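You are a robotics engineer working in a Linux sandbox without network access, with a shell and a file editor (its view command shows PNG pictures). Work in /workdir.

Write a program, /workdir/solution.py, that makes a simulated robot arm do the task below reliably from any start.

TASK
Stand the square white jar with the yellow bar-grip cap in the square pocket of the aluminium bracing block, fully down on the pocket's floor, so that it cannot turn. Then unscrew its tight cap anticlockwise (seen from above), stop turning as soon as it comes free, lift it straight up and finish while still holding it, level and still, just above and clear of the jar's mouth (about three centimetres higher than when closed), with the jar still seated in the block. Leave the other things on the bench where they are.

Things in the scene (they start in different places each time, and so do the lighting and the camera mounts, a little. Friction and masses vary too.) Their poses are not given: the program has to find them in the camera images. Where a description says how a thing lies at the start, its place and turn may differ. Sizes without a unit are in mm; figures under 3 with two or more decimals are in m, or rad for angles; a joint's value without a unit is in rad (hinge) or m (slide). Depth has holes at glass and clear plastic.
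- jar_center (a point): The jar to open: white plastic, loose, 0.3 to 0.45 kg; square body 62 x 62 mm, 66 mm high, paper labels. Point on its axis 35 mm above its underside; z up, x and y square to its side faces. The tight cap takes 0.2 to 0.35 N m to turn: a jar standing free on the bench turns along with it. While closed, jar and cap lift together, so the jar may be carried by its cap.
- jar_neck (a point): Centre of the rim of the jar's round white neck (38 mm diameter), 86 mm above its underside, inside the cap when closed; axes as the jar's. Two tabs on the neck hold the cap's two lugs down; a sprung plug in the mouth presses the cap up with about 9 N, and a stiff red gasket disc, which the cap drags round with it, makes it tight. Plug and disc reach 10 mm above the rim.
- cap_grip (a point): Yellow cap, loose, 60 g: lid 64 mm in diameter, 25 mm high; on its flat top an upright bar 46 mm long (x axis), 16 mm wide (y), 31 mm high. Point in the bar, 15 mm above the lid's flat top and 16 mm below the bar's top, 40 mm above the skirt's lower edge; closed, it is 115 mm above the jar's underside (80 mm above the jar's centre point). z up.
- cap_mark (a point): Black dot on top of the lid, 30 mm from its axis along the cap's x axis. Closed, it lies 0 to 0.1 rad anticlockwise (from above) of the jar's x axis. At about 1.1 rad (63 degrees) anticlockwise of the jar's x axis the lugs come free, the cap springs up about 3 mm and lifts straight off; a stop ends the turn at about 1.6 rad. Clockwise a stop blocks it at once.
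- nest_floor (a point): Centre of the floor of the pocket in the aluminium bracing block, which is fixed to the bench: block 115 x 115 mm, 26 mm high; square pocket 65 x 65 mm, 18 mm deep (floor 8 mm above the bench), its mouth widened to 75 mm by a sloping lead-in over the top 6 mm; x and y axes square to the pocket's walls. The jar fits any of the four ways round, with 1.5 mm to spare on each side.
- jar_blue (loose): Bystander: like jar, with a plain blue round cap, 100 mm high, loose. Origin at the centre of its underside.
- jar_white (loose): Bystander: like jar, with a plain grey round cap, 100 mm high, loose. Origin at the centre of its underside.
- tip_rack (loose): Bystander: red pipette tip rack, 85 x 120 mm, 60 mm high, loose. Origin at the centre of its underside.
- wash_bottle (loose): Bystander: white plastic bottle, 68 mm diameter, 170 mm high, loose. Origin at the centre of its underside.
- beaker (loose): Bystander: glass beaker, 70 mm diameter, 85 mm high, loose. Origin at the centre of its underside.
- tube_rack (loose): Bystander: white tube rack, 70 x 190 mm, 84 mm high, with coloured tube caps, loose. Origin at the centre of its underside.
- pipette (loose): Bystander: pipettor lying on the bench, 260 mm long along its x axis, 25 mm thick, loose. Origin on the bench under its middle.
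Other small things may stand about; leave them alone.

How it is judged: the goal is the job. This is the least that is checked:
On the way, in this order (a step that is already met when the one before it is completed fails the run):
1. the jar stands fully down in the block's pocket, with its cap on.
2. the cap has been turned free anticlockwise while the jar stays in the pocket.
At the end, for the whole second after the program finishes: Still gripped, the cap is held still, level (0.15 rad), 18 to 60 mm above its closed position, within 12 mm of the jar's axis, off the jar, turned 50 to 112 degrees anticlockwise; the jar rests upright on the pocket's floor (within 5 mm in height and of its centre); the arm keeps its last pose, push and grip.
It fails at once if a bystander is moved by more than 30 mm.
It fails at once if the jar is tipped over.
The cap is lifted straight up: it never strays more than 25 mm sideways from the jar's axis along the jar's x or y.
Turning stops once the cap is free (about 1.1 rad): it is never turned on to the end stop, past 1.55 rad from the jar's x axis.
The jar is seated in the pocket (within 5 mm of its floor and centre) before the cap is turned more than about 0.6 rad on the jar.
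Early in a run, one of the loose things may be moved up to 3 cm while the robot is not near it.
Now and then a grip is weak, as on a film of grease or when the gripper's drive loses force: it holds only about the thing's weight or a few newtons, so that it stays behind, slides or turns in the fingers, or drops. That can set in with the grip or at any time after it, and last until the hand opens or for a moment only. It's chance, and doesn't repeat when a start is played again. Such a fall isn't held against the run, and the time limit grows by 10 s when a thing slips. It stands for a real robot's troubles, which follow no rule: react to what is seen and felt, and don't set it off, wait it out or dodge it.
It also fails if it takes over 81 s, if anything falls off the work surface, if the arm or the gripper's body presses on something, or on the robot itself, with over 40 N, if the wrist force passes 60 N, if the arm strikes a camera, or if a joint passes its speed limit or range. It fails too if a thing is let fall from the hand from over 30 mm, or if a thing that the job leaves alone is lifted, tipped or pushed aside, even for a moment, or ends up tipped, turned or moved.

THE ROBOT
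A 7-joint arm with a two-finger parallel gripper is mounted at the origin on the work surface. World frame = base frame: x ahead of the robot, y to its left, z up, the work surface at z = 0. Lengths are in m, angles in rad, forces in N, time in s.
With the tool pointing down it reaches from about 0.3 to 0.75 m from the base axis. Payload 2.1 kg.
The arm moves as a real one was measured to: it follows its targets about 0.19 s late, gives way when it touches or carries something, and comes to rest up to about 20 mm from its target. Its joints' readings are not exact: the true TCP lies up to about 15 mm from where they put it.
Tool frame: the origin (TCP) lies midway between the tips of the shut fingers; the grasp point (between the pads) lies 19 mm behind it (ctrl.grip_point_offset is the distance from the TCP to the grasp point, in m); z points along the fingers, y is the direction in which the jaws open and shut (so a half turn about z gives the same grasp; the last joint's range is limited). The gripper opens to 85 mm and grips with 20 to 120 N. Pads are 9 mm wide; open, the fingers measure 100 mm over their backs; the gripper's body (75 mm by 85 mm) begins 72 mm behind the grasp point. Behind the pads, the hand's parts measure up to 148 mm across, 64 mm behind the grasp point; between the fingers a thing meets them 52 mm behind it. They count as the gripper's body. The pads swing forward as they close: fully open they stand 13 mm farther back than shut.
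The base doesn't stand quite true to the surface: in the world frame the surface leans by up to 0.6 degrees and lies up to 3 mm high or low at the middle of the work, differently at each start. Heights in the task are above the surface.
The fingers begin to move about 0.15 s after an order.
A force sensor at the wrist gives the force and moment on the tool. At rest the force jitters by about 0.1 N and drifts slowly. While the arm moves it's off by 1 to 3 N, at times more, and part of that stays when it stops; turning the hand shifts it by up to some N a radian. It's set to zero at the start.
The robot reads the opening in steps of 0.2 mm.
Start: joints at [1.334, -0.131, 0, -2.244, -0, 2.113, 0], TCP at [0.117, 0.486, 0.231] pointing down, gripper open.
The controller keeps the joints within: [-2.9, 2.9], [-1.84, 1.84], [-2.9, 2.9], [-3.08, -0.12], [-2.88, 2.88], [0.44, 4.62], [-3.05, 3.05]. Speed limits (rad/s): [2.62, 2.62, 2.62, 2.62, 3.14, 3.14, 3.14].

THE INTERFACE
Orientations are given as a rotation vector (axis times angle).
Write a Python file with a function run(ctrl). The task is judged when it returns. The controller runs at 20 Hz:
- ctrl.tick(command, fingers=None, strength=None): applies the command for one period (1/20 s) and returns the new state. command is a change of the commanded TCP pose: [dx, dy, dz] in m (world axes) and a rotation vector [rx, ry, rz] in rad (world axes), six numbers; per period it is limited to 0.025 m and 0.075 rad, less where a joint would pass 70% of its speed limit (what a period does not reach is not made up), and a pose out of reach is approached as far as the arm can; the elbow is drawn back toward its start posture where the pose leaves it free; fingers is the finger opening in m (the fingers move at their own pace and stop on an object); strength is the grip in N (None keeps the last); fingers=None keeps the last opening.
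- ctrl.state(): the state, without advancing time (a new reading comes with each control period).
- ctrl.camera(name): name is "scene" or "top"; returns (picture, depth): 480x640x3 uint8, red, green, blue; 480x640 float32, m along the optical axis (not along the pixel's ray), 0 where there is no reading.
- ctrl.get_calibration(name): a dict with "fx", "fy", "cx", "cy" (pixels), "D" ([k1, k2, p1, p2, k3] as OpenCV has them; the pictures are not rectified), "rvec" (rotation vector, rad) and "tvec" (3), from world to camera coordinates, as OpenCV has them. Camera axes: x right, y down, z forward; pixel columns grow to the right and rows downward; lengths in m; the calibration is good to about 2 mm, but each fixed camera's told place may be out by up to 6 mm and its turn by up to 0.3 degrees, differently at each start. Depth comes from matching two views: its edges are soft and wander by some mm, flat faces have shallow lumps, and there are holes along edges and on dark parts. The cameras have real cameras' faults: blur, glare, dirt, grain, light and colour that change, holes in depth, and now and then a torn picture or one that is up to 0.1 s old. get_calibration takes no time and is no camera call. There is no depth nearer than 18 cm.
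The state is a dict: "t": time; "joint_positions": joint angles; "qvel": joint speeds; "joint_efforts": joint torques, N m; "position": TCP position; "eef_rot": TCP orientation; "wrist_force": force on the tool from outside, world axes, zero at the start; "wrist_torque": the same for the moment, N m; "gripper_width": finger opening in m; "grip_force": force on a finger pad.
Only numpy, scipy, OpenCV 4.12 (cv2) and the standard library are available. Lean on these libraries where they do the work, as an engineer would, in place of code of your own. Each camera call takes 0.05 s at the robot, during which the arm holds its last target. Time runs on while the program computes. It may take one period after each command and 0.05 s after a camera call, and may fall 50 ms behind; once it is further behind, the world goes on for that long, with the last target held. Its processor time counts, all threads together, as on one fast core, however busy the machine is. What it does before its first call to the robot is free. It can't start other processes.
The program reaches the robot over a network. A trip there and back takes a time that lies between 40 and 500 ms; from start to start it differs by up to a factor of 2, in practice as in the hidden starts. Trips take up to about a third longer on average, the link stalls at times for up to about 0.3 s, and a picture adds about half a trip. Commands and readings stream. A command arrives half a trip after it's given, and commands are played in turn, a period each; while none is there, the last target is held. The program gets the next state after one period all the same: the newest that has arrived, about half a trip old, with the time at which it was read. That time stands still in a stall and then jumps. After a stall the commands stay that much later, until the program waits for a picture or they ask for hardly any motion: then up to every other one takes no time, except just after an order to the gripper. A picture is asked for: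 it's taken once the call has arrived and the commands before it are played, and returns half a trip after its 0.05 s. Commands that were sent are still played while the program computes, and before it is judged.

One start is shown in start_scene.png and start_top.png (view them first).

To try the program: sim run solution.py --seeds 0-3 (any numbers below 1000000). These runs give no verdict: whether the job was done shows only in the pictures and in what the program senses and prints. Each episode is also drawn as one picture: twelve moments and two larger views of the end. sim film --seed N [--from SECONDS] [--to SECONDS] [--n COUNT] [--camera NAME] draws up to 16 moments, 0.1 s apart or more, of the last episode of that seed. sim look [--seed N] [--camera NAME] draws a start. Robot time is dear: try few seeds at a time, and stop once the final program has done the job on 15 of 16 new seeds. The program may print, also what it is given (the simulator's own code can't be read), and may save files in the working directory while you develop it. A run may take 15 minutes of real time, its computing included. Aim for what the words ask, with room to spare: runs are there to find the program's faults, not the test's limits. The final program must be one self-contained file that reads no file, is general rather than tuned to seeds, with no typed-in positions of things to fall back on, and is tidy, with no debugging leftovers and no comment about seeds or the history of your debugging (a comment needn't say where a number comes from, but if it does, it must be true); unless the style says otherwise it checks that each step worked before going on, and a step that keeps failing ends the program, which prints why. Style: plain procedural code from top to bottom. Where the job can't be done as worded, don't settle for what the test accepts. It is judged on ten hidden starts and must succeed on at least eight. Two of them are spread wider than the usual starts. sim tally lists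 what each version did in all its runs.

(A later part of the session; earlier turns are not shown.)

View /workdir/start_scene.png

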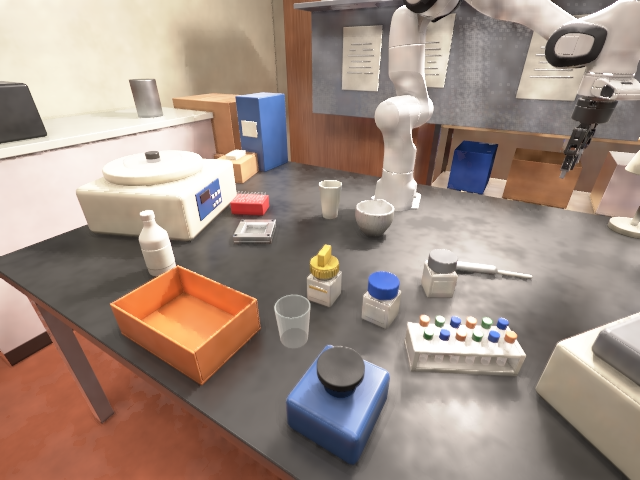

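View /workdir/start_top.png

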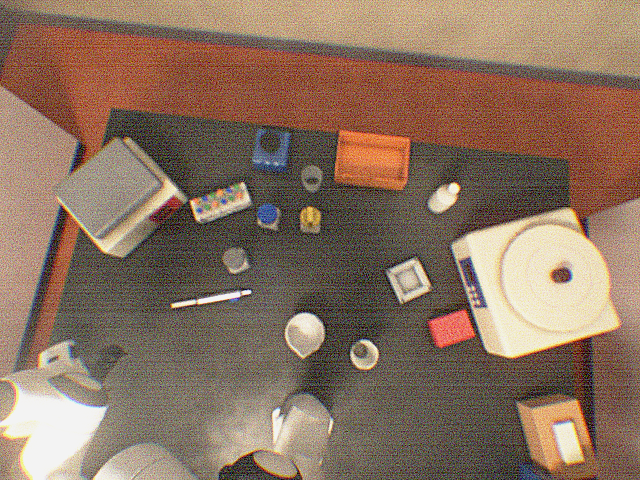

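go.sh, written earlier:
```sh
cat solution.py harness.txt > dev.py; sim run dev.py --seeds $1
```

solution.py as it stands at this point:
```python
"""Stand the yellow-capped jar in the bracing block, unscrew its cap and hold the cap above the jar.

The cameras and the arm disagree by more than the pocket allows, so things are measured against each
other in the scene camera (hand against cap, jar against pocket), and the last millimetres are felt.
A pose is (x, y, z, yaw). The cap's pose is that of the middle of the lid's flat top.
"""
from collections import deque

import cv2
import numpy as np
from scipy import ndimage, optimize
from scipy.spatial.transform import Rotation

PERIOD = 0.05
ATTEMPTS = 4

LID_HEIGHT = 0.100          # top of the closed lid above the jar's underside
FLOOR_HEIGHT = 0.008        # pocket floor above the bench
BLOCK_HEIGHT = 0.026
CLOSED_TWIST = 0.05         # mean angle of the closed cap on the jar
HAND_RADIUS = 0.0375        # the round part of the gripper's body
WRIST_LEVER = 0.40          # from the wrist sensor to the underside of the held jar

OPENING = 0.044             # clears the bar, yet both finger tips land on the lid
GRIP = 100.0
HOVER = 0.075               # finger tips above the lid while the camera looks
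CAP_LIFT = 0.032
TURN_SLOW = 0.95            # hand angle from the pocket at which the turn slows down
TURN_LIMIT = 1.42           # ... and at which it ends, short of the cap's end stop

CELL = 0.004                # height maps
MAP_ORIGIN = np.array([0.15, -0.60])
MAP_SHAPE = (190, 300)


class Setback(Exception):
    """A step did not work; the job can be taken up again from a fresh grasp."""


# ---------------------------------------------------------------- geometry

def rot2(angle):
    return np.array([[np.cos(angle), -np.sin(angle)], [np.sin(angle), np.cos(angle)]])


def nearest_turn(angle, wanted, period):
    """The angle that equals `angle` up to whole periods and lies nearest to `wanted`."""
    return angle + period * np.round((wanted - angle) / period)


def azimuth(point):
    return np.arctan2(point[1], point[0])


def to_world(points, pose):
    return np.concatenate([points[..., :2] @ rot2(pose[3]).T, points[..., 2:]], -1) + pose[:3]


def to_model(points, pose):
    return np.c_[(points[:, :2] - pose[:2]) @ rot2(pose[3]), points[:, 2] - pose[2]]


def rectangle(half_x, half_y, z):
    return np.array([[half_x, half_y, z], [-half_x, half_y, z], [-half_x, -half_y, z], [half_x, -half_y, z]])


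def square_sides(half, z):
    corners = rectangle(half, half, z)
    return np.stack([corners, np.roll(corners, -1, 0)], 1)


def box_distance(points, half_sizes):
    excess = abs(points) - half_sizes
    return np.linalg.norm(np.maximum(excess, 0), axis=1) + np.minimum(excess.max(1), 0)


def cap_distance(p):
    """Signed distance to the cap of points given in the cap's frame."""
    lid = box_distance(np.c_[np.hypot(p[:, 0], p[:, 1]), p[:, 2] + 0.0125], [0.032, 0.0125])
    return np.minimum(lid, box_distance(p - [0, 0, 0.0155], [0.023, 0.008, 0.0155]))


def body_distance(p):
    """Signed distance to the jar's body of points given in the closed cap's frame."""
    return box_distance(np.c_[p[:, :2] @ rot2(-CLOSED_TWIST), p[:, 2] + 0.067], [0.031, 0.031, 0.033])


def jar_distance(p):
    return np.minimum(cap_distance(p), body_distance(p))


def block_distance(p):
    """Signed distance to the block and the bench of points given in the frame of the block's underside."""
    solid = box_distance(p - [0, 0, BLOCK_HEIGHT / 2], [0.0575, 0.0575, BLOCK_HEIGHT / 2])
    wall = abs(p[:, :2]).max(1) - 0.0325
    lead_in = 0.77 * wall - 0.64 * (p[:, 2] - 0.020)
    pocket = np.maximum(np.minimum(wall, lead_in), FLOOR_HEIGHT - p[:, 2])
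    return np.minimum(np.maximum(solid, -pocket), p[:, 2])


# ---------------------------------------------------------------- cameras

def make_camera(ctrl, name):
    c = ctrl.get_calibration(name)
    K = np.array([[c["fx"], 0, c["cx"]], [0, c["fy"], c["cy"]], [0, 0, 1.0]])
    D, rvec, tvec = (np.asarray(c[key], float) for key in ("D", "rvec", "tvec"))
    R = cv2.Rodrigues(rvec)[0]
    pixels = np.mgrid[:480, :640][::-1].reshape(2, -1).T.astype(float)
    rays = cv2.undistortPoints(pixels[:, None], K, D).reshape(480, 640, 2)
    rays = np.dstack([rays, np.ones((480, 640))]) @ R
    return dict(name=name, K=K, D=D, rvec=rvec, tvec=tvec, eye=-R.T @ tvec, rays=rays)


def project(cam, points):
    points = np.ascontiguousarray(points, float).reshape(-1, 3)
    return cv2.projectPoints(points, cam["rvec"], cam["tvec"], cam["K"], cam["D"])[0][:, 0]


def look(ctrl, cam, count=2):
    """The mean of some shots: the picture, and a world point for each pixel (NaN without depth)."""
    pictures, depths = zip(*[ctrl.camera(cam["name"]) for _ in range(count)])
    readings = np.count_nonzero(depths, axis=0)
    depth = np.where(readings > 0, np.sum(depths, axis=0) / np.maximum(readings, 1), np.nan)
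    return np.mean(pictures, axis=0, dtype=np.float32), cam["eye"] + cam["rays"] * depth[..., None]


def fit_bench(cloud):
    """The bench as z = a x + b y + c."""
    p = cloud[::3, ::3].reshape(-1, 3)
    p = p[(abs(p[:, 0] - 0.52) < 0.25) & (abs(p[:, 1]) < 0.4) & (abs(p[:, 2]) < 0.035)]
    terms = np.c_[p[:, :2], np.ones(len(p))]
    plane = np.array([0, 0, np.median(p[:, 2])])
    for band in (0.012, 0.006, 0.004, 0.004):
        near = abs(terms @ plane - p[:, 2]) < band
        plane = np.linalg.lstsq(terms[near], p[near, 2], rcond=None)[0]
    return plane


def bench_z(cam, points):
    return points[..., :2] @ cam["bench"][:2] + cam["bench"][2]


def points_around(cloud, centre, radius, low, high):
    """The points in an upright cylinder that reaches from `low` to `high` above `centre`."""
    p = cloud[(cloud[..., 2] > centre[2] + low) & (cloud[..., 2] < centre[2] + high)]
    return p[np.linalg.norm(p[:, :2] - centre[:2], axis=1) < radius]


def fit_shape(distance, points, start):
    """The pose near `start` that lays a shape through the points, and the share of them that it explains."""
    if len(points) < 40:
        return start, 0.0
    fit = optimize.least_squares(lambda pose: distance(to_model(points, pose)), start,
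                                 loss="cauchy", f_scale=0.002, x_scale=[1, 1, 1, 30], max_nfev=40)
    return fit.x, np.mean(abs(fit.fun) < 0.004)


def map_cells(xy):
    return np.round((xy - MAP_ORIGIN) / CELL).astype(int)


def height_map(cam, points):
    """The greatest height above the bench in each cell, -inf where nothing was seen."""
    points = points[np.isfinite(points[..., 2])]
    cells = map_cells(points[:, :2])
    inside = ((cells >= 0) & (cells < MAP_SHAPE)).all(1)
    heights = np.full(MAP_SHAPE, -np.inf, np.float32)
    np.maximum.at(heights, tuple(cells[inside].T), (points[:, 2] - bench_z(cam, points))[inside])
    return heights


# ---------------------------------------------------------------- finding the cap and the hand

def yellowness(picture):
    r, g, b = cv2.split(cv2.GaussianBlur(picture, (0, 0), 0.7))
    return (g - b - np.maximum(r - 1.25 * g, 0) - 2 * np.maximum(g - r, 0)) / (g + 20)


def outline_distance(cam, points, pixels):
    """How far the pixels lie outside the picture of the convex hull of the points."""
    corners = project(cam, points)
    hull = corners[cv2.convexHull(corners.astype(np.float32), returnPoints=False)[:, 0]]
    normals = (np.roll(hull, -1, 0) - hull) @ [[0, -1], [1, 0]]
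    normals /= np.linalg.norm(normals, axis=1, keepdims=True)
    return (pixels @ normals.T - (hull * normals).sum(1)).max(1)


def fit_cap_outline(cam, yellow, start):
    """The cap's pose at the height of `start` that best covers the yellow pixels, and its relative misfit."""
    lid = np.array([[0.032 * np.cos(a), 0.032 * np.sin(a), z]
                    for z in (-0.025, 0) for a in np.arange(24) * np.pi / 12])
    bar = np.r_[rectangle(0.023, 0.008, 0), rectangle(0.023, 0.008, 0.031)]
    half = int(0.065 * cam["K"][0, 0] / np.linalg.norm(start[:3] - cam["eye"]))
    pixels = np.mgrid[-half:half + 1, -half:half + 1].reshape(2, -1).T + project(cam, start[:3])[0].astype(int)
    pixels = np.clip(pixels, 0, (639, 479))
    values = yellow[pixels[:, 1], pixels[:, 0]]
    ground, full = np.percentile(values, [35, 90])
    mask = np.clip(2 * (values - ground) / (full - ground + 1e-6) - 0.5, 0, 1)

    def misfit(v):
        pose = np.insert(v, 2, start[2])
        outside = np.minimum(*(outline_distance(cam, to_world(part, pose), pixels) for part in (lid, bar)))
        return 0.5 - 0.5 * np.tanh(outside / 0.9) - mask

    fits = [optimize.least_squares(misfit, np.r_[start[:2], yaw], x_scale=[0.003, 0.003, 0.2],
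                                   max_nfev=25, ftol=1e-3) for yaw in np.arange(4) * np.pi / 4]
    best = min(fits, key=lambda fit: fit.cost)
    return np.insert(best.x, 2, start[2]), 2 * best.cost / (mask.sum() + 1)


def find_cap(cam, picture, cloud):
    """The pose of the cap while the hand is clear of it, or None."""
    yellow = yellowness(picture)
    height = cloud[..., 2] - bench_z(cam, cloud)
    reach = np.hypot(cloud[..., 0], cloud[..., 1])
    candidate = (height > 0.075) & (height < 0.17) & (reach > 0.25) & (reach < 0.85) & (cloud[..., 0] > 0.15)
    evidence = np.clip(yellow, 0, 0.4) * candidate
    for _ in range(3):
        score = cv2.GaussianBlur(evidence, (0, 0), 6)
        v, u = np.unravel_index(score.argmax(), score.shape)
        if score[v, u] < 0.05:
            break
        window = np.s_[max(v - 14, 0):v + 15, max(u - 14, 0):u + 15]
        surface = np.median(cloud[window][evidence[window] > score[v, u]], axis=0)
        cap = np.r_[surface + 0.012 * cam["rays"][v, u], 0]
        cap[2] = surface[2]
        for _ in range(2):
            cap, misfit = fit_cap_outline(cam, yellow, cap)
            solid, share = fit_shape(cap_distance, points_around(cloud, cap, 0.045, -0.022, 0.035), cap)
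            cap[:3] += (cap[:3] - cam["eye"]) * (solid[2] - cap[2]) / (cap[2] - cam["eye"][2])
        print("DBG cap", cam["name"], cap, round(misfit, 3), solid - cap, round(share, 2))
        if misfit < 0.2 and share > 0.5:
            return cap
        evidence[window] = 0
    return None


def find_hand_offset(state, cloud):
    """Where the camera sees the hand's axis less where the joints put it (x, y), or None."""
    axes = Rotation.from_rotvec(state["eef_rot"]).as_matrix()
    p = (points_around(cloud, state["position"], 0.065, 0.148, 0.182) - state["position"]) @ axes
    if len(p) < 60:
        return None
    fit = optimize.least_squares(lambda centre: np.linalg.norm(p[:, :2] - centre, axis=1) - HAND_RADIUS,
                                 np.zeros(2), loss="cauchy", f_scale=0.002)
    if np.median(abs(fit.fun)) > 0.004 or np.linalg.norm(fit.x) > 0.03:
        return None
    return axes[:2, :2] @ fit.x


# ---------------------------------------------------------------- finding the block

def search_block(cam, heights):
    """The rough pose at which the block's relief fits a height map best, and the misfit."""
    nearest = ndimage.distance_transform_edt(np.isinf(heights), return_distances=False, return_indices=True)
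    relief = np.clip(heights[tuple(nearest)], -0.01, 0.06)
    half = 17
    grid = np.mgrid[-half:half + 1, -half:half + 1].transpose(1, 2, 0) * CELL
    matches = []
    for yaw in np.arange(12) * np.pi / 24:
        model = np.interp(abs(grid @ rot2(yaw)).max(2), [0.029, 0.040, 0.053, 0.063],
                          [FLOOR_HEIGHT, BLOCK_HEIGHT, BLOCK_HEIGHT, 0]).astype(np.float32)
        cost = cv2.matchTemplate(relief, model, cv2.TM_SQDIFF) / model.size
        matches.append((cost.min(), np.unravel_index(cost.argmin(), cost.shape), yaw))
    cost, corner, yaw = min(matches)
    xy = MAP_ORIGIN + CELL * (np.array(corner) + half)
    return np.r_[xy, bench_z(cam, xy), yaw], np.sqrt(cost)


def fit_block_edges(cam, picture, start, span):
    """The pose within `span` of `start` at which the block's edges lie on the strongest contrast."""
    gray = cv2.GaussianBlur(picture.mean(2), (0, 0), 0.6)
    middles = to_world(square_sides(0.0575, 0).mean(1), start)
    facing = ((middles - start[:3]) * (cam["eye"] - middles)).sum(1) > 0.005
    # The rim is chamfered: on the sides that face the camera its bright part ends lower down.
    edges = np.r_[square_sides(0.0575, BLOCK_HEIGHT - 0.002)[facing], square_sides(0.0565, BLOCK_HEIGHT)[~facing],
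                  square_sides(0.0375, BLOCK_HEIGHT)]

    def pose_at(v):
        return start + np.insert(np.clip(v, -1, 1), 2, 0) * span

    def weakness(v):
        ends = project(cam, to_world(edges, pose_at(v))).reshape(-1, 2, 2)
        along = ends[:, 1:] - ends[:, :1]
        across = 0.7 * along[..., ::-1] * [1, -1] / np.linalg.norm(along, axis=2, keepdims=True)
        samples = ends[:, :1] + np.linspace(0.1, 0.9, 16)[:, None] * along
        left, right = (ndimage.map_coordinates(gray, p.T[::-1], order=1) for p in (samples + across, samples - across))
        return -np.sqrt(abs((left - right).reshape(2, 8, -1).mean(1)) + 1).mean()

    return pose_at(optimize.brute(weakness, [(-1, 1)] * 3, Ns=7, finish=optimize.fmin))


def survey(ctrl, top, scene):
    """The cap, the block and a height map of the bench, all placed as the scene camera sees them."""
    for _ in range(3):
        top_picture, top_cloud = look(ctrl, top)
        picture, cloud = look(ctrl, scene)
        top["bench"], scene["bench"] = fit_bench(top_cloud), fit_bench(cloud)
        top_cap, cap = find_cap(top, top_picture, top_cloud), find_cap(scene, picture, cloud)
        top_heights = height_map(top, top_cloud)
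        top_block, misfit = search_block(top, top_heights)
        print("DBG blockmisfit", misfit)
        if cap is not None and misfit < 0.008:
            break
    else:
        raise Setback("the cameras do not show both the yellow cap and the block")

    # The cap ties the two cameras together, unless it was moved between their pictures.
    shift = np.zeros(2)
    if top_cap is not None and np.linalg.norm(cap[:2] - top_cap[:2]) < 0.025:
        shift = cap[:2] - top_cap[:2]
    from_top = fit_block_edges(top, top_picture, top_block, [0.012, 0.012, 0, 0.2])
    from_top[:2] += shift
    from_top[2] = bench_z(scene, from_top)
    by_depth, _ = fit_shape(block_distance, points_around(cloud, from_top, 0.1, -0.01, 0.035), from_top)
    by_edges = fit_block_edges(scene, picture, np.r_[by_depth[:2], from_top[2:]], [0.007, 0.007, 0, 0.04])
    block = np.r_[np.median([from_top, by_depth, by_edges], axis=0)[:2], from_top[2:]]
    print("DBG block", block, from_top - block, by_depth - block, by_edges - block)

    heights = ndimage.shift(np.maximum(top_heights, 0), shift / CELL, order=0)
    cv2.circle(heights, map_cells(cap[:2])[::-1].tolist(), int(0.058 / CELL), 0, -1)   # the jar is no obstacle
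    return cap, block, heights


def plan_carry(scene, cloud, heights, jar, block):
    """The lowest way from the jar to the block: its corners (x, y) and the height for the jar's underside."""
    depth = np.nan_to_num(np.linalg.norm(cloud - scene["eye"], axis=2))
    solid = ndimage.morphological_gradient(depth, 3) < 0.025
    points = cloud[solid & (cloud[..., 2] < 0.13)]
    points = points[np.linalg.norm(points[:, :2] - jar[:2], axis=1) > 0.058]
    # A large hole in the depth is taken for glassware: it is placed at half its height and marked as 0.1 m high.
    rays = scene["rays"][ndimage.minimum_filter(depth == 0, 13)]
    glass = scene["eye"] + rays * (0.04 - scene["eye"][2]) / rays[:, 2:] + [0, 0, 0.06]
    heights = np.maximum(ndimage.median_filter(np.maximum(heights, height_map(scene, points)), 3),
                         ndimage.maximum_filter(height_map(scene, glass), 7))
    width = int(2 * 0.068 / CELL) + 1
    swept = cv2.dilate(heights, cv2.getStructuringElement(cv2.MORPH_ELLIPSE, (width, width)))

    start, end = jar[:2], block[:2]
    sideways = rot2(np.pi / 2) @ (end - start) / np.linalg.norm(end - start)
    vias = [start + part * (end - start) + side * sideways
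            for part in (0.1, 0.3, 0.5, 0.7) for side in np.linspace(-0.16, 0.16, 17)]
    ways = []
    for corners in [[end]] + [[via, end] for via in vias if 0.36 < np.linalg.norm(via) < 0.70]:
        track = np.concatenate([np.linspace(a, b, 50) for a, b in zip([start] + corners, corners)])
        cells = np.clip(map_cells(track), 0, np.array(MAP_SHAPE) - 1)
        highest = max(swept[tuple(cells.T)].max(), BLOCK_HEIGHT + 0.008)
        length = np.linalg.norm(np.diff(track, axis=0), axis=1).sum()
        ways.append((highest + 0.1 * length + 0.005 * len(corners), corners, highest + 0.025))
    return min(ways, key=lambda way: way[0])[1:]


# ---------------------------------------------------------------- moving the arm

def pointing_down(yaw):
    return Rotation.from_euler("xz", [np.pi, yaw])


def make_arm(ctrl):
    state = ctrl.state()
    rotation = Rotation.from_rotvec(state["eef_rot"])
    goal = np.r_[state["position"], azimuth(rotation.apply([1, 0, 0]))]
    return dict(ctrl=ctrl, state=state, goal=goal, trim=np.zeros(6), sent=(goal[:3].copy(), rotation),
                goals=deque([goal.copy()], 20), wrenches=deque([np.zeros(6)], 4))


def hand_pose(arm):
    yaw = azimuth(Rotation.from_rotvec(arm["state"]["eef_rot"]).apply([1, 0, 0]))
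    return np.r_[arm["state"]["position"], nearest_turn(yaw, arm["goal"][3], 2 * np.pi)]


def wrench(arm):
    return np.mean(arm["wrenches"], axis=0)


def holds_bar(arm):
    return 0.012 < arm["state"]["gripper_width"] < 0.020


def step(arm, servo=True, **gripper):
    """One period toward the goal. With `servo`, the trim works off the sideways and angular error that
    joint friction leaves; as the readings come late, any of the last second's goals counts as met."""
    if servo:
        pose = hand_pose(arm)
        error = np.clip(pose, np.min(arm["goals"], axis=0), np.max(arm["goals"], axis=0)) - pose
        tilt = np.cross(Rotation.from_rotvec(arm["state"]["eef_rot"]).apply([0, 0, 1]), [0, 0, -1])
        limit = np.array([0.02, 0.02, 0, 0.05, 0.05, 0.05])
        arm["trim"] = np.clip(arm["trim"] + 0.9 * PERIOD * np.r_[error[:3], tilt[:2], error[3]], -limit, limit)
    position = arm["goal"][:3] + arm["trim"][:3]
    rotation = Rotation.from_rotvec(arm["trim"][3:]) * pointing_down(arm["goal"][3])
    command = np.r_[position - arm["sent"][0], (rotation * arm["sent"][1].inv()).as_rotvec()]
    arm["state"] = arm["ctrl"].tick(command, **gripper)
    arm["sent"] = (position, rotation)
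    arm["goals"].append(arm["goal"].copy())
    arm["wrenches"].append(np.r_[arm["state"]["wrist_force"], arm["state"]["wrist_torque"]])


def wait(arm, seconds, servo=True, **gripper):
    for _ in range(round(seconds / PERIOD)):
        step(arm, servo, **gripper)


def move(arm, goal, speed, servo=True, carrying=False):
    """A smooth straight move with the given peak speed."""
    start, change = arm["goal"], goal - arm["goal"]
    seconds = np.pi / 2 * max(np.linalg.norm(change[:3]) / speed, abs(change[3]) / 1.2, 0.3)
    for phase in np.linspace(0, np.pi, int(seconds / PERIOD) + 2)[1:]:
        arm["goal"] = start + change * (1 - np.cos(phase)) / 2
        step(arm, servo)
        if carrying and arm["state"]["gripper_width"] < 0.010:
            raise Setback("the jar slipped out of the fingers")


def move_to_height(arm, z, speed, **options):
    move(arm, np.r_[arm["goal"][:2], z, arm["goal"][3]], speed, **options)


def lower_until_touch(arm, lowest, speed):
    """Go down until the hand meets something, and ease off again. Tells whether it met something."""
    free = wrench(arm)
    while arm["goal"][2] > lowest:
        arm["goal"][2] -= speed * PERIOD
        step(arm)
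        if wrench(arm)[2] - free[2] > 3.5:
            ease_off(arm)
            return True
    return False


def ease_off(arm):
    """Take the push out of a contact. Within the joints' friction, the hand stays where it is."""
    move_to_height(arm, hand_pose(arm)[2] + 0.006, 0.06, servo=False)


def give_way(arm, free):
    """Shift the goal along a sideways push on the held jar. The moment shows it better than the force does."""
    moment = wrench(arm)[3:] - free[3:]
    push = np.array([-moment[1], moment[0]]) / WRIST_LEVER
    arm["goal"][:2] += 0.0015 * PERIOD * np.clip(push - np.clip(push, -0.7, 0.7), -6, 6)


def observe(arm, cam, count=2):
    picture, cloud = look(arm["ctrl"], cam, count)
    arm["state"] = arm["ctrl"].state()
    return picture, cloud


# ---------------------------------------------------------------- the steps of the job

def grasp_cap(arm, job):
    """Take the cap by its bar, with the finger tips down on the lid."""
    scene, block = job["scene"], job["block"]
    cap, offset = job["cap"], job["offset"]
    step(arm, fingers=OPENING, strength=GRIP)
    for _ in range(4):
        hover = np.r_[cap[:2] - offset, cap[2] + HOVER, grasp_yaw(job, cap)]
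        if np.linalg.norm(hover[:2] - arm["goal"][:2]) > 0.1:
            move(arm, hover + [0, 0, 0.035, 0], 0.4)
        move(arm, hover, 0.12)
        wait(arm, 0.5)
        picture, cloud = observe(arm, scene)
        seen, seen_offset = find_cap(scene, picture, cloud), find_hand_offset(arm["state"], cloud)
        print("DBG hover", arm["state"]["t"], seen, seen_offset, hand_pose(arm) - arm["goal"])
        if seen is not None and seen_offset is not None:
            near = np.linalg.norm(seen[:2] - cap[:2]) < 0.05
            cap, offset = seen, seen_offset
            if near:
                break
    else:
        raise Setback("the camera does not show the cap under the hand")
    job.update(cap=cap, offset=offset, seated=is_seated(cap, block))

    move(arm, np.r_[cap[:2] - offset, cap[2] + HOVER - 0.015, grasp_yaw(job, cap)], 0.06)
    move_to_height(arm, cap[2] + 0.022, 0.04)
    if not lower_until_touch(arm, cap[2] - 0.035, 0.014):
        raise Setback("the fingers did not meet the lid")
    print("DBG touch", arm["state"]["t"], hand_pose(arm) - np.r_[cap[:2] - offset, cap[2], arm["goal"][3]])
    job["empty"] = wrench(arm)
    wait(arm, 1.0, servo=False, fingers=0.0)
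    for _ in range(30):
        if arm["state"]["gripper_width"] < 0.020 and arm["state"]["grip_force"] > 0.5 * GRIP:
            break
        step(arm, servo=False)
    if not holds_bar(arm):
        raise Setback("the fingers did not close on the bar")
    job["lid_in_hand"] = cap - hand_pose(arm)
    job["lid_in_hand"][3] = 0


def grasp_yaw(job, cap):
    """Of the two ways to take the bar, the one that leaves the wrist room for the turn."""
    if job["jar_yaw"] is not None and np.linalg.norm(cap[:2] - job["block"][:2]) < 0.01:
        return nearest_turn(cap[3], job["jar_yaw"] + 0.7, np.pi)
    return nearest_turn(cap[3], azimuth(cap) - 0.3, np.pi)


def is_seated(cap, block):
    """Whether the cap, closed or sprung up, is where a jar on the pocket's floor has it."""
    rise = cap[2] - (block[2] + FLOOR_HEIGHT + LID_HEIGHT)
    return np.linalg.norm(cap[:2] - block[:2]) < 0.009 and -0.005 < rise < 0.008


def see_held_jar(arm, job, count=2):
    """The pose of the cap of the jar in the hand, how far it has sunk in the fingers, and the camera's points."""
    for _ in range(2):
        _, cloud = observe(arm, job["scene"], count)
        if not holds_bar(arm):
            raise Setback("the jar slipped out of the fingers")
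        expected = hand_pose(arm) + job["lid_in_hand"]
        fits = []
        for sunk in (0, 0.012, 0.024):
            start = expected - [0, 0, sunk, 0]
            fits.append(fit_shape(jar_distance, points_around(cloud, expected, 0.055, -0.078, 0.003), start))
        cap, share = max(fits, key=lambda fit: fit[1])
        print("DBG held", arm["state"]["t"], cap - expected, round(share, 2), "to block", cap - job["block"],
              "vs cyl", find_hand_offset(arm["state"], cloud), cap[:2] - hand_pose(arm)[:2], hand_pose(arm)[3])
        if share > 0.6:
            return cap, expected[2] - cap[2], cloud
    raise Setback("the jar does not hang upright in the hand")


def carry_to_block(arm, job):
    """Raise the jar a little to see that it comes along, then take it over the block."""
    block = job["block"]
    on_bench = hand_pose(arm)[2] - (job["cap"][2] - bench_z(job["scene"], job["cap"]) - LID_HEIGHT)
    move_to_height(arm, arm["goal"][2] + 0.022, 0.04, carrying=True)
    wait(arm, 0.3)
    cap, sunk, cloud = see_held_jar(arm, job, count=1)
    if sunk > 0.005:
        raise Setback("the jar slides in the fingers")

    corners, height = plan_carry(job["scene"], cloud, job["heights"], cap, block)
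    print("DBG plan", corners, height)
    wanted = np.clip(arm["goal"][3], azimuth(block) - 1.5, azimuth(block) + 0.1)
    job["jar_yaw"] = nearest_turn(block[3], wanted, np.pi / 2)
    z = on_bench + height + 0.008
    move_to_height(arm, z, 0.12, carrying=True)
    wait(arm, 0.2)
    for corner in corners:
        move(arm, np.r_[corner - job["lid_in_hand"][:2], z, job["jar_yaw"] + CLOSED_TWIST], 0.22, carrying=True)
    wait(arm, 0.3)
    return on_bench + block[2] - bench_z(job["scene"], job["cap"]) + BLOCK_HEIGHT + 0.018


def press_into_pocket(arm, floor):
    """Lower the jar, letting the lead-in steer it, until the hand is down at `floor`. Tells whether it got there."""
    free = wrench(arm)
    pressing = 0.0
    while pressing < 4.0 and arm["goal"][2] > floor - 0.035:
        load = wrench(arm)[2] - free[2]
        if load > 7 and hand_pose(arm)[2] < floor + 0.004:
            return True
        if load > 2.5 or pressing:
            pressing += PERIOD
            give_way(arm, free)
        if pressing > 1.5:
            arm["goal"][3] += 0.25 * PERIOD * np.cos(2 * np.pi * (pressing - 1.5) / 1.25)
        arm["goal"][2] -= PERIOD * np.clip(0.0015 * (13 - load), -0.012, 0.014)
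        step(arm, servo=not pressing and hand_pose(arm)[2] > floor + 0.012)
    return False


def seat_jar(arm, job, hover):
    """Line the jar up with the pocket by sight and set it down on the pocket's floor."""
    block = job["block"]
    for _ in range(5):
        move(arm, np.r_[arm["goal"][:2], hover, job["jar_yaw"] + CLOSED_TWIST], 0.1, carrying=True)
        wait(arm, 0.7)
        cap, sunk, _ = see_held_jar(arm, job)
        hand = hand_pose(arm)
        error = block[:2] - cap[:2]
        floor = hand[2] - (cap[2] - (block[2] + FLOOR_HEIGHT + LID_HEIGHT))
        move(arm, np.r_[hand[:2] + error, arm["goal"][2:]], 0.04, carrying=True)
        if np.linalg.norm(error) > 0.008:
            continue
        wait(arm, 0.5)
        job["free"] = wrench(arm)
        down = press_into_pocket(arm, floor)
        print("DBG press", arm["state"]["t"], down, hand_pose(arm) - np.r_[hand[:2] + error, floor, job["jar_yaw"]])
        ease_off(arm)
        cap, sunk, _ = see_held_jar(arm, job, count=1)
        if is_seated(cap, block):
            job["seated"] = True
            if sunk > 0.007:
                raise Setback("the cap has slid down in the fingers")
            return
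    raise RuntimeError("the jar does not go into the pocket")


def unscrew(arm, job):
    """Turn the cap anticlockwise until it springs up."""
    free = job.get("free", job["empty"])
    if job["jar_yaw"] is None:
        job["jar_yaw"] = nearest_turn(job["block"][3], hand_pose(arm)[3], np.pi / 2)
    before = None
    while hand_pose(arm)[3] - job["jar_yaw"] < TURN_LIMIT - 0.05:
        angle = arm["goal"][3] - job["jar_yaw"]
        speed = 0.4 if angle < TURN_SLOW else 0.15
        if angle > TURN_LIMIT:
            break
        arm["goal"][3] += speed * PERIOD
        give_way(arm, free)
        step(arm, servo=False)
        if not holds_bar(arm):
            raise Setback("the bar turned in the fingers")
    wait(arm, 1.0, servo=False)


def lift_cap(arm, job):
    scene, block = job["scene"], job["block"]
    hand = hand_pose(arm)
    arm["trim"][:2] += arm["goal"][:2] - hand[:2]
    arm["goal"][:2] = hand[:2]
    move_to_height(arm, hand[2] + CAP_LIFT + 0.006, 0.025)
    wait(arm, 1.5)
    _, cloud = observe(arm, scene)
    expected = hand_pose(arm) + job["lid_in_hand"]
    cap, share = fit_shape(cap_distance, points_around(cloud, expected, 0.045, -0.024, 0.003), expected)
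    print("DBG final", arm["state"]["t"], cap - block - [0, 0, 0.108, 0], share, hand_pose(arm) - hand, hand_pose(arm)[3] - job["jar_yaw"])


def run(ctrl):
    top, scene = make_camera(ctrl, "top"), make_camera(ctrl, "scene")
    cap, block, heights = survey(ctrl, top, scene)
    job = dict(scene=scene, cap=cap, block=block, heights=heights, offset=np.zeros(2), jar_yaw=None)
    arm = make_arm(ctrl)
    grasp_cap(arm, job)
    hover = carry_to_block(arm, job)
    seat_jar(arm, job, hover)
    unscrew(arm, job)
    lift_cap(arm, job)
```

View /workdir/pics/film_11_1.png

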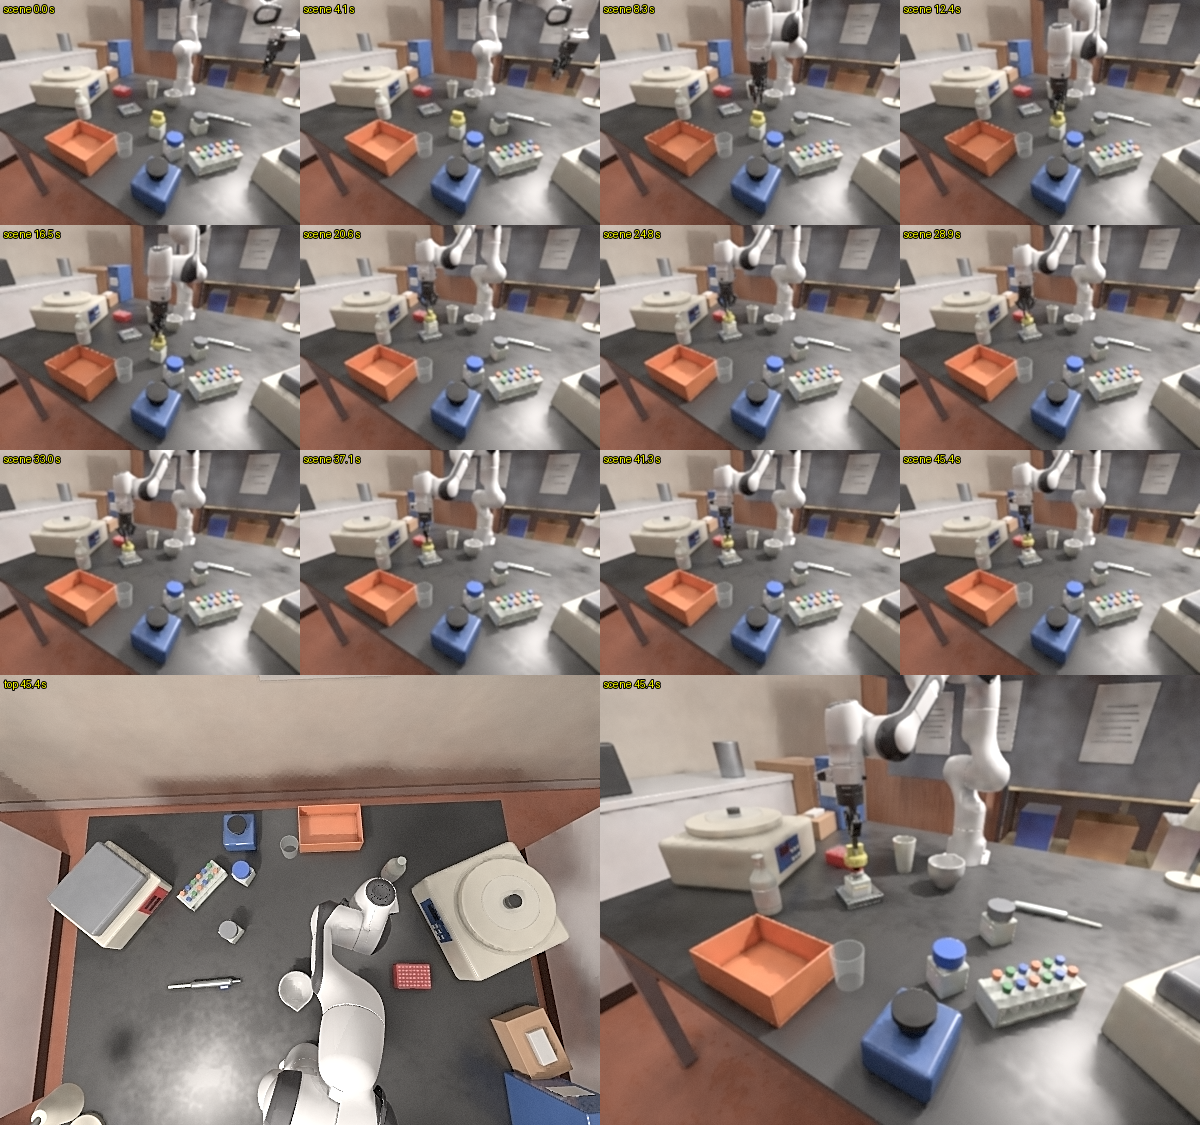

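```bash
cd /workdir; python3 - <<'E'
s=open('solution.py').read()
i=s.index("# ---------------------------------------------------------------- the steps of the job")
s=s[:i]+'''# ---------------------------------------------------------------- the steps of the job

def seated_cap(block):
    """Where the closed cap is when the jar stands on the pocket's floor."""
    return block + [0, 0, FLOOR_HEIGHT + LID_HEIGHT, CLOSED_TWIST]


def is_seated(cap, block):
    error = cap - seated_cap(block)
    return np.linalg.norm(error[:2]) < 0.010 and -0.006 < error[2] < 0.007


def pose_over_cap(job, height):
    """The hand's pose above the cap. Of the two ways round it takes the one that leaves room for the turn."""
    cap = job["cap"]
    wanted = azimuth(cap) - 0.4 if job["jar_yaw"] is None else job["jar_yaw"] + 0.7
    return np.r_[cap[:2] - job["hand_offset"], cap[2] + height, nearest_turn(cap[3], wanted, np.pi)]


def grasp_cap(arm, job):
    """Hover over the cap, see how the hand stands to it, feel for the lid and close on the bar."""
    step(arm, fingers=OPENING, strength=GRIP)
    for _ in range(4):
        if np.linalg.norm(job["cap"][:2] - arm["goal"][:2]) > 0.1:
            move(arm, pose_over_cap(job, HOVER + 0.035), 0.4)
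        move(arm, pose_over_cap(job, HOVER), 0.12)
        wait(arm, 0.5)
        picture, cloud = observe(arm, job["scene"])
        cap, offset = find_cap(job["scene"], picture, cloud), find_hand_offset(arm["state"], cloud)
        print("DBG hover", arm["state"]["t"], cap, offset)
        if cap is not None and offset is not None:
            job.update(cap=cap, hand_offset=offset)
            if np.linalg.norm(cap[:2] - offset - arm["goal"][:2]) < 0.06:
                break
    else:
        raise Setback("the camera does not show the cap under the hand")
    job["empty"] = wrench(arm)

    move(arm, pose_over_cap(job, HOVER - 0.015), 0.06)
    move(arm, pose_over_cap(job, 0.022), 0.04)
    if not lower_until_touch(arm, cap[2] - 0.035, 0.014):
        raise Setback("the fingers did not meet the lid")
    print("DBG touch", arm["state"]["t"], hand_pose(arm) - pose_over_cap(job, 0))
    job["lid_in_hand"] = np.r_[cap[:3] - hand_pose(arm)[:3] - [0, 0, PAD_SWING], 0]
    wait(arm, 1.0, servo=False, fingers=0.0)
    for _ in range(20):
        if grips_firmly(arm):
            return
        step(arm, servo=False)
    raise Setback("the fingers have no firm hold on the bar")


def let_go(arm, job):
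    """Set down whatever is still in the hand, open it and draw it up clear of the bar."""
    if holds_bar(arm):
        lower_until_touch(arm, arm["goal"][2] - 0.2, 0.022)
    wait(arm, 0.8, servo=False, fingers=OPENING)
    move_to_height(arm, max(job["cap"][2] + HOVER + 0.015, arm["goal"][2]), 0.1)
    job["cap"] = np.r_[arm["goal"][:2] + job["hand_offset"], job["cap"][2], arm["goal"][3]]


def see_in_hand(arm, job, cloud, distance, depth):
    """Fit a shape that hangs from the fingers, down to `depth` below the lid.
    Gives the cap's pose, that pose less the one it was grasped in, and the share of points explained."""
    expected = hand_pose(arm) + job["lid_in_hand"]
    fits = []
    for sunk in (0, 0.012, 0.024):
        start = expected - [0, 0, sunk, 0]
        fits.append(fit_shape(distance, points_around(cloud, start, 0.055, -depth, 0.003), start))
    cap, share = max(fits, key=lambda fit: fit[1])
    return cap, cap - expected, share


def see_held_jar(arm, job, count):
    """The pose of the cap of the jar in the hand, how it has shifted in the fingers, and the camera's points."""
    for _ in range(2):
        _, cloud = observe(arm, job["scene"], count)
        if not holds_bar(arm):
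            raise Setback("the jar slipped out of the fingers")
        cap, shift, share = see_in_hand(arm, job, cloud, jar_distance, 0.078)
        print("DBG held", arm["state"]["t"], shift, round(share, 2), "to block", cap - seated_cap(job["block"]), nearest_turn(cap[3] - seated_cap(job["block"])[3], 0, np.pi / 2).round(3))
        if share > 0.7:
            return cap, shift, cloud
    raise Askew("the jar does not hang upright in the hand")


def hand_height(job, underside):
    """The height to ask of the hand for the held jar's underside to be at z = `underside`."""
    return underside + LID_HEIGHT - job["lid_in_hand"][2] + SAG


def carry_to_block(arm, job):
    """Raise the jar a little to see that it comes along, then take it over the block."""
    scene, block = job["scene"], job["block"]
    move_to_height(arm, arm["goal"][2] + 0.022, 0.04, carrying=True)
    wait(arm, 0.3)
    cap, shift, cloud = see_held_jar(arm, job, 1)
    if shift[2] < -0.005 or not grips_firmly(arm):
        raise Setback("the jar slides in the fingers")
    job["twists"] = [shift[3]]

    corners, height = plan_carry(scene, cloud, job["heights"], cap, block)
    print("DBG plan", corners, height)
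    z = hand_height(job, max(block[2], bench_z(scene, cap)) + height)
    roomy = np.clip(arm["goal"][3], azimuth(block) - 1.5, azimuth(block) + 0.1)
    yaw = nearest_turn(seated_cap(block)[3], roomy, np.pi / 2)
    move_to_height(arm, z, 0.12, carrying=True)
    wait(arm, 0.2)
    for corner in corners:
        move(arm, np.r_[corner - job["lid_in_hand"][:2], z, yaw], 0.22, carrying=True)


def put_back(arm, job):
    """Take the jar back over the place where it first stood, where it can stand up straight again."""
    above = job["home"][:2] - job["lid_in_hand"][:2]
    if np.linalg.norm(above - arm["goal"][:2]) > 0.04:
        move_to_height(arm, hand_height(job, 0.14), 0.15)
        move(arm, np.r_[above, arm["goal"][2:]], 0.25)
        move_to_height(arm, hand_height(job, 0.035), 0.12)


def press_into_pocket(arm, floor):
    """Lower the jar until the hand is down at z = `floor`. The lead-in steers it; if it catches, it is twisted
    to and fro. Gives the wrench of the free-hanging jar."""
    free, yaw = wrench(arm), arm["goal"][3]
    touching = twisting = 0.0
    while twisting < 3.6 and arm["goal"][2] > floor - 0.035:
        if not holds_bar(arm):
            raise Setback("the jar slipped out of the fingers")
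        load, above = wrench(arm)[2] - free[2], hand_pose(arm)[2] - floor
        if load > 6 and above < 0.004:
            break
        if load > 2.5:
            touching += PERIOD
            give_way(arm, free)
        if touching > 1.2:
            if not twisting:
                sense = np.copysign(1, wrench(arm)[5] - free[5])
            twisting += PERIOD
            arm["goal"][3] = yaw + sense * 0.15 * np.sin(2 * np.pi * twisting / 2.4)
        arm["goal"][2] -= PERIOD * np.clip(0.002 * (9 - load), -0.012, 0.015)
        step(arm, servo=touching < 0.15 and above > 0.012)
    print("DBG press", arm["state"]["t"], touching, twisting, above)
    ease_off(arm)


def seat_jar(arm, job):
    """Line the jar up with the pocket by sight and stand it on the pocket's floor."""
    block = job["block"]
    target = seated_cap(block)
    for _ in range(3):
        move_to_height(arm, hand_height(job, block[2] + BLOCK_HEIGHT + 0.030), 0.1, carrying=True)
        wait(arm, 0.6)
        cap, shift, _ = see_held_jar(arm, job, 2)
        job["twists"].append(shift[3])
        # The depth shows the jar's turn in the fingers only roughly, so its readings are drawn toward none.
        twist = np.sum(job["twists"]) / (len(job["twists"]) + 1.5)
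        down = np.r_[hand_pose(arm)[:3] + (target - cap)[:3],
                     nearest_turn(target[3] - twist, arm["goal"][3], np.pi / 2)]
        move(arm, np.r_[down[:2], arm["goal"][2] - 0.008, down[3]], 0.03, carrying=True)
        press_into_pocket(arm, down[2])
        print("DBG pressed", hand_pose(arm) - down)
        cap, shift, _ = see_held_jar(arm, job, 1)
        if is_seated(cap, block):
            if shift[2] < -0.007 or not grips_firmly(arm):
                raise Setback("the cap has slid in the fingers")
            return
    raise Askew("the jar does not go into the pocket")


def unscrew(arm, job):
    """Turn the cap anticlockwise until it springs up, then take the twist out of the fingers."""
    if job["jar_yaw"] is None:
        job["jar_yaw"] = nearest_turn(job["block"][3], hand_pose(arm)[3], np.pi / 2)
    ease_off(arm)
    end = job["jar_yaw"] + TURN_LIMIT
    # The plug shows partly as a rise of the hand and partly as a push on it; the arm gives about 1 mm a newton.
    lifts = deque(maxlen=14)
    while arm["goal"][3] < end:
        slow = arm["goal"][3] - job["jar_yaw"] > TURN_SLOW
        arm["goal"][3] += (0.15 if slow else 0.45) * PERIOD
        give_way(arm, job["empty"])
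        step(arm, servo=False)
        if not holds_bar(arm):
            raise Setback("the bar turned in the fingers")
        lifts.append(hand_pose(arm)[2] + 0.001 * wrench(arm)[2])
        if not job["free"] and hand_pose(arm)[3] - job["jar_yaw"] > 1.0 and lifts[-1] - min(lifts) > 0.0025:
            job["free"] = True
            end = min(end, arm["goal"][3] + 0.05)
            print("DBG sprang", arm["state"]["t"], hand_pose(arm)[3] - job["jar_yaw"], arm["goal"][3] - job["jar_yaw"], wrench(arm))
    wait(arm, 0.5, servo=False)
    print("DBG turned", hand_pose(arm)[3] - job["jar_yaw"], wrench(arm))
    if not grips_firmly(arm):
        raise Setback("the bar turned in the fingers")
    unwind = np.clip(0.4 * (job["empty"][5] - wrench(arm)[5]), 0, 0.15)
    move(arm, arm["goal"] - [0, 0, 0, unwind], 0.05, servo=False)


def lift_cap(arm, job):
    """Raise the cap straight up and see that it hangs over the mouth of the seated jar."""
    target = seated_cap(job["block"])
    hand = hand_pose(arm)
    arm["trim"][:2] += arm["goal"][:2] - hand[:2]
    arm["goal"][:2] = hand[:2]
    move_to_height(arm, hand[2] + CAP_LIFT + 0.005, 0.025)
    for _ in range(3):
        wait(arm, 1.0)
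        wait(arm, 0.4, servo=False)
        _, cloud = observe(arm, job["scene"])
        if not grips_firmly(arm):
            raise Setback("the cap slipped in the fingers")
        cap, shift, share = see_in_hand(arm, job, cloud, cap_distance, 0.024)
        jar, jar_share = fit_shape(body_distance, points_around(cloud, target, 0.05, -0.075, -0.012),
                                   target - [0, 0, 0, 0])
        weight = job["empty"][2] - wrench(arm)[2]
        error = target[:3] + [0, 0, CAP_LIFT] - cap[:3]
        print("DBG final", arm["state"]["t"], error, shift, share, "jar", jar - target, jar_share, weight, hand_pose(arm)[3] - job["jar_yaw"])
        if weight > 2.5 or jar[2] - target[2] > 0.010:
            job["free"] = False
            raise Setback("the jar came up with the cap")
        if shift[2] < -0.008:
            raise Setback("the cap slides in the fingers")
        if share > 0.7 and is_seated(jar, job["block"]) and np.linalg.norm(error[:2]) < 0.006 and abs(error[2]) < 0.007:
            return
        if share > 0.7:
            move(arm, arm["goal"] + np.r_[0.7 * error, 0], 0.02)
    raise Setback("the cap is not seen to hang over the seated jar")


def run(ctrl):
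    top, scene = make_camera(ctrl, "top"), make_camera(ctrl, "scene")
    found = survey(ctrl, top, scene)
    if found is None:
        print("Stopped: the cameras do not show both the yellow cap and the block.")
        return
    cap, block, heights = found
    job = dict(scene=scene, cap=cap, home=cap, block=block, heights=heights,
               hand_offset=np.zeros(2), jar_yaw=None, free=False)
    arm = make_arm(ctrl)
    for _ in range(ATTEMPTS):
        try:
            grasp_cap(arm, job)
            if job["jar_yaw"] is None and not is_seated(job["cap"], block):
                carry_to_block(arm, job)
                seat_jar(arm, job)
            if not job["free"]:
                unscrew(arm, job)
            lift_cap(arm, job)
            print("Done: the cap is held above the open jar.")
            return
        except Setback as setback:
            print(f"Setback at {arm['state']['t']:.1f} s: {setback}.")
            if isinstance(setback, Askew):
                put_back(arm, job)
            let_go(arm, job)
    print(f"Stopped: {ATTEMPTS} attempts have failed, for the reasons above.")
'''
s=s.replace('''        raise Setback("the cameras do not show both the yellow cap and the block")''','''        return None''')
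s=s.replace('''all placed as the scene camera sees them."""''','''all placed as the scene camera sees them, or None."""''')
s=s.replace('''

# ---------------------------------------------------------------- geometry''','''

class Askew(Setback):
    """The jar sits so badly in the hand that it has to be stood on the bench again first."""


# ---------------------------------------------------------------- geometry''')
s=s.replace('''    return 0.012 < arm["state"]["gripper_width"] < 0.020
''','''    return 0.009 < arm["state"]["gripper_width"] < 0.020


def grips_firmly(arm):
    return holds_bar(arm) and arm["state"]["grip_force"] > 0.5 * GRIP
''').replace('''arm["state"]["gripper_width"] < 0.010''','''arm["state"]["gripper_width"] < 0.009''')
s=s.replace('''HOVER = 0.075 ''','''PAD_SWING = 0.003           # how far the pads move forward as they close from OPENING on the bar
SAG = 0.008                 # how far the hand stays below its target with the jar in it
HOVER = 0.075 ''')
s=s.replace("TURN_SLOW = 0.95 ","TURN_SLOW = 1.05 ").replace("TURN_LIMIT = 1.42","TURN_LIMIT = 1.45")
s=s.replace("to and fro. Gives the wrench of the free-hanging jar.","to and fro.").replace(""",
                                   target - [0, 0, 0, 0])""",", target)")
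open('solution.py','w').write(s)
E
bash go.sh 1,3,4,5
```

```text
seed 1: ran (38.78 s, 1.32 s of it while the program computed)
  peaks (forces smoothed over 0.04 s; joint_speed as a share of its limit): {'wrist_N': 7.73, 'joint_speed': 0.2}
  printed:
    DBG cap top [ 0.6046  0.0974  0.0975 -0.0589] 0.078 [ 0.0018 -0.0023  0.      0.1282] 0.66
    DBG cap scene [0.6088 0.0845 0.0981 1.5673] 0.01 [0.0028 0.0005 0.     0.0601] 0.98
    DBG blockmisfit 0.004781405
    DBG block [ 0.4839 -0.1751  0.0004  1.036 ] [-0.0045 -0.0038  0.      0.    ] [ 0.      0.     -0.0003 -0.0196] [ 0.0016  0.0011  0.     -0.0043]
    DBG cap scene [0.6101 0.0852 0.0988 1.5617] 0.009 [0.0018 0.0001 0.     0.1013] 0.98
    DBG hover 8.625 [0.6101 0.0852 0.0988 1.5617] [ 0.0009 -0.0015]
    DBG touch 13.3833 [-0.     -0.      0.0052 -0.0002]
    DBG held 16.1417 [-0.005   0.0016 -0.0005  0.0808] 0.98 to block [ 0.1226  0.2628 -0.0017 -2.5844] 0.557
    DBG plan [array([ 0.4839, -0.1751])] 0.059000000000000004
    DBG held 21.4167 [-0.0022  0.0053  0.0001  0.1366] 0.93 to block [-0.0035  0.0062  0.0436 -3.022 ] 0.12
    DBG press 26.0917 0.39999999999999997 0.0 -0.0012503895180648872
    DBG pressed [ 0.0032 -0.0002 -0.0013 -0.001 ]
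    DBG held 27.1667 [-0.003   0.005   0.0003  0.0507] 0.92 to block [ 0.0024 -0.0005 -0.001  -3.1542] -0.013
    DBG sprang 31.2583 1.099226165354225 1.2329006482743092 [-4.0883  2.4873  2.9421  0.3355  0.7113 -0.324 ]
    DBG turned 1.2270562935047251 [-2.5729  2.0071  0.9453  0.2783  0.1799 -0.3288]
    DBG final 37.2583 [-0.0038  0.0023  0.0012] [ 0.0003  0.0031  0.0001 -0.0865] 0.9661016949152542 jar [ 0.0025 -0.001   0.0047  0.0137] 0.7084870848708487 0.6587419067242365 1.1664069158744899
    Done: the cap is held above the open jar.
    LOG 21019 37.2583
seed 3: ran (37.88 s, 1.45 s of it while the program computed)
  peaks (forces smoothed over 0.04 s; joint_speed as a share of its limit): {'wrist_N': 8.71, 'joint_speed': 0.24}
  printed:
    DBG cap top [0.6376 0.1701 0.0958 0.7474] 0.043 [ 0.001  -0.0012  0.     -0.1781] 0.8
    DBG cap scene [0.6369 0.1735 0.0992 0.3984] 0.025 [-0.0022  0.0003  0.      0.023 ] 0.96
    DBG blockmisfit 0.0044328426
    DBG block [ 0.5296 -0.0434 -0.0022  0.0941] [-0.0026  0.0001  0.      0.    ] [ 0.      0.     -0.0003 -0.035 ] [ 0.0004 -0.0005  0.     -0.0156]
    DBG cap scene [0.6371 0.1735 0.0995 0.4067] 0.022 [-0.0026  0.0004  0.     -0.0052] 0.96
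    DBG hover 7.3167 [0.6371 0.1735 0.0995 0.4067] [-0.0008  0.0027]
    DBG touch 12.5333 [-0.0003 -0.0003  0.0041 -0.0011]
    DBG held 15.3417 [-0.0023  0.0037 -0.0008  0.0072] 0.97 to block [ 0.1069  0.2227 -0.0014  0.271 ] 0.271
    DBG plan [array([ 0.5296, -0.0434])] 0.059000000000000004
    DBG held 20.3333 [-0.0006  0.0037  0.0006 -0.0124] 0.98 to block [-0.0022  0.0039  0.0427 -0.0234] -0.023
    DBG press 24.8417 0.49999999999999994 0.0 -8.495227356437873e-05
    DBG pressed [ 0.0012  0.0009 -0.0004  0.0012]
    DBG held 25.975 [ 0.0002  0.0019  0.0002 -0.0303] 0.93 to block [ 0.0019 -0.0011 -0.0006 -0.0274] -0.027
    DBG sprang 30.3667 1.195322633451459 1.2965050621518275 [-2.9301  0.2572  3.0788  0.051   0.9077 -0.311 ]
    DBG turned 1.3190301460786957 [-1.933   0.0377  2.8772 -0.135   0.6311 -0.3292]
    DBG final 36.3083 [ 0.004  -0.0002  0.0005] [-0.0046  0.0039  0.0008 -0.1816] 0.9655172413793104 jar [ 0.0013 -0.0012  0.0036  0.0218] 0.7727975270479135 1.0959245018092403 1.2169346573110194
    Done: the cap is held above the open jar.
    LOG 18229 36.4083
seed 4: ran (55.78 s, 1.4 s of it while the program computed)
  peaks (forces smoothed over 0.04 s; joint_speed as a share of its limit): {'wrist_N': 8.46, 'joint_speed': 0.27}
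  printed:
    DBG cap top [0.4054 0.1403 0.0934 2.3712] 0.033 [-0.0034  0.0001  0.     -0.0049] 0.78
    DBG cap scene [0.4022 0.1337 0.1099 2.554 ] 0.017 [-0.0019  0.0006  0.      0.0579] 0.87
    DBG blockmisfit 0.0051342933
    DBG block [ 0.5146 -0.0746  0.0087  1.4153] [-0.0001 -0.0018  0.      0.    ] [ 0.      0.      0.0006 -0.0035] [0.001  0.0019 0.     0.0145]
    DBG cap scene [0.4007 0.1334 0.1092 2.5693] 0.02 [-0.0007  0.0005  0.      0.1521] 0.9
    DBG hover 6.575 [0.4007 0.1334 0.1092 2.5693] [-0.0032 -0.0018]
    DBG touch 11.8083 [ 0.0002  0.0002 -0.0032  0.0001]
    DBG held 14.425 [-0.0025 -0.0036  0.0001 -0.0215] 0.93 to block [-0.1175  0.2037  0.0036 -2.06  ] -0.489
    DBG plan [array([ 0.5146, -0.0746])] 0.059000000000000004
    DBG held 19.0333 [-0.0011  0.0045 -0.0015  0.0423] 0.98 to block [-0.0051  0.004   0.0441 -1.5297] 0.041
    DBG press 25.55 2.9499999999999975 1.800000000000001 0.00398423137103622
    DBG pressed [ 0.0042 -0.0006  0.004  -0.1118]
    DBG held 26.4833 [-0.0026  0.0054 -0.0061  0.013 ] 0.92 to block [ 0.0028  0.0001 -0.0002 -1.6784] -0.108
    DBG sprang 31.3583 1.2273938796726005 1.319052422260641 [ 1.2193 -1.0129  1.1766 -0.4379 -0.3927 -0.3687]
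    DBG turned 1.3498577329004309 [ 1.7897 -0.9943  0.4793 -0.4693 -0.532  -0.3492]
    DBG final 37.1167 [-0.001  -0.0041  0.0054] [-0.0041  0.0115 -0.0097 -5.1025] 0.9301075268817204 jar [ 0.0015  0.0014  0.007  -0.0354] 0.7632 0.1919991433409024 1.2377831032089006
    Setback at 37.1 s: the cap slides in the fingers.
    DBG cap scene [ 0.5167 -0.0739  0.1197  1.0084] 0.017 [-0.0007 -0.0007  0.      0.0506] 0.95
    DBG hover 43.6833 [ 0.5167 -0.0739  0.1197  1.0084] [-0.0035 -0.0011]
    DBG touch 48.8333 [ 0.0002 -0.0004 -0.0032  0.0005]
    DBG final 54.25 [-0.     -0.0038  0.0025] [-0.0062  0.0037 -0.0019  0.3961] 0.9356060606060606 jar [ 0.0003  0.0031  0.0035 -0.0476] 0.7758064516129032 0.842374720172935 1.164205434403341
    Done: the cap is held above the open jar.
    LOG 18882 54.3083
seed 5: ran (39.02 s, 1.38 s of it while the program computed)
  peaks (forces smoothed over 0.04 s; joint_speed as a share of its limit): {'wrist_N': 7.28, 'joint_speed': 0.17}
  printed:
    DBG cap top [0.5078 0.3101 0.0974 0.8504] 0.083 [-0.0035 -0.0011  0.     -0.5028] 0.82
    DBG cap scene [0.5083 0.3047 0.1063 0.304 ] 0.025 [ 0.0005 -0.0002  0.      0.0738] 0.98
    DBG blockmisfit 0.0047881324
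    DBG block [ 0.6068 -0.1712  0.0044  0.0749] [-0.0065 -0.0037  0.      0.    ] [ 0.      0.0002 -0.0005  0.0009] [ 0.002   0.      0.     -0.0056]
    DBG cap scene [0.5078 0.305  0.1059 0.3169] 0.024 [ 0.001  -0.0008  0.      0.0333] 0.97
    DBG hover 6.0167 [0.5078 0.305  0.1059 0.3169] [ 0.0036 -0.0031]
    DBG touch 11.0667 [-0.0009  0.0017  0.0001 -0.0032]
    DBG held 13.7167 [-0.0007  0.0029  0.0001 -0.0204] 0.96 to block [-0.098   0.48    0.0007  0.1726] 0.173
    DBG plan [array([ 0.6068, -0.1712])] 0.1286699
    DBG held 21.8333 [0.0028 0.0112 0.0015 0.0273] 0.96 to block [0.0047 0.0119 0.0462 0.0264] 0.026
    DBG press 26.6667 0.49999999999999994 0.0 -0.0007924309579076805
    DBG pressed [ 0.0017 -0.0002 -0.001   0.0155]
    DBG held 27.6083 [0.0024 0.0111 0.0004 0.0239] 0.95 to block [ 0.0013 -0.0003 -0.002   0.0382] 0.038
    DBG sprang 31.5667 1.1239536088788118 1.2255366599133113 [ 1.9738 -1.2862 -0.0825 -0.3934 -0.5895 -0.364 ]
    DBG turned 1.2464554594385941 [ 2.4416 -1.4159  0.3054 -0.4383 -0.6754 -0.3208]
    DBG final 37.5333 [-0.0017  0.0017  0.0039] [-0.0007  0.0146  0.0019 -1.0709] 0.9844357976653697 jar [-0.      0.0007  0.0038  0.0575] 0.8032069970845481 0.011908047818885104 1.1550550427684716
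    Done: the cap is held above the open jar.
    LOG 03821 37.5917
seed 1 drawn, picture: /workdir/pics/film_15_1.png
seed 3 drawn, picture: /workdir/pics/film_15_3.png
seed 4 drawn, picture: /workdir/pics/film_15_4.png
seed 5 drawn, picture: /workdir/pics/film_15_5.png
4 run
```

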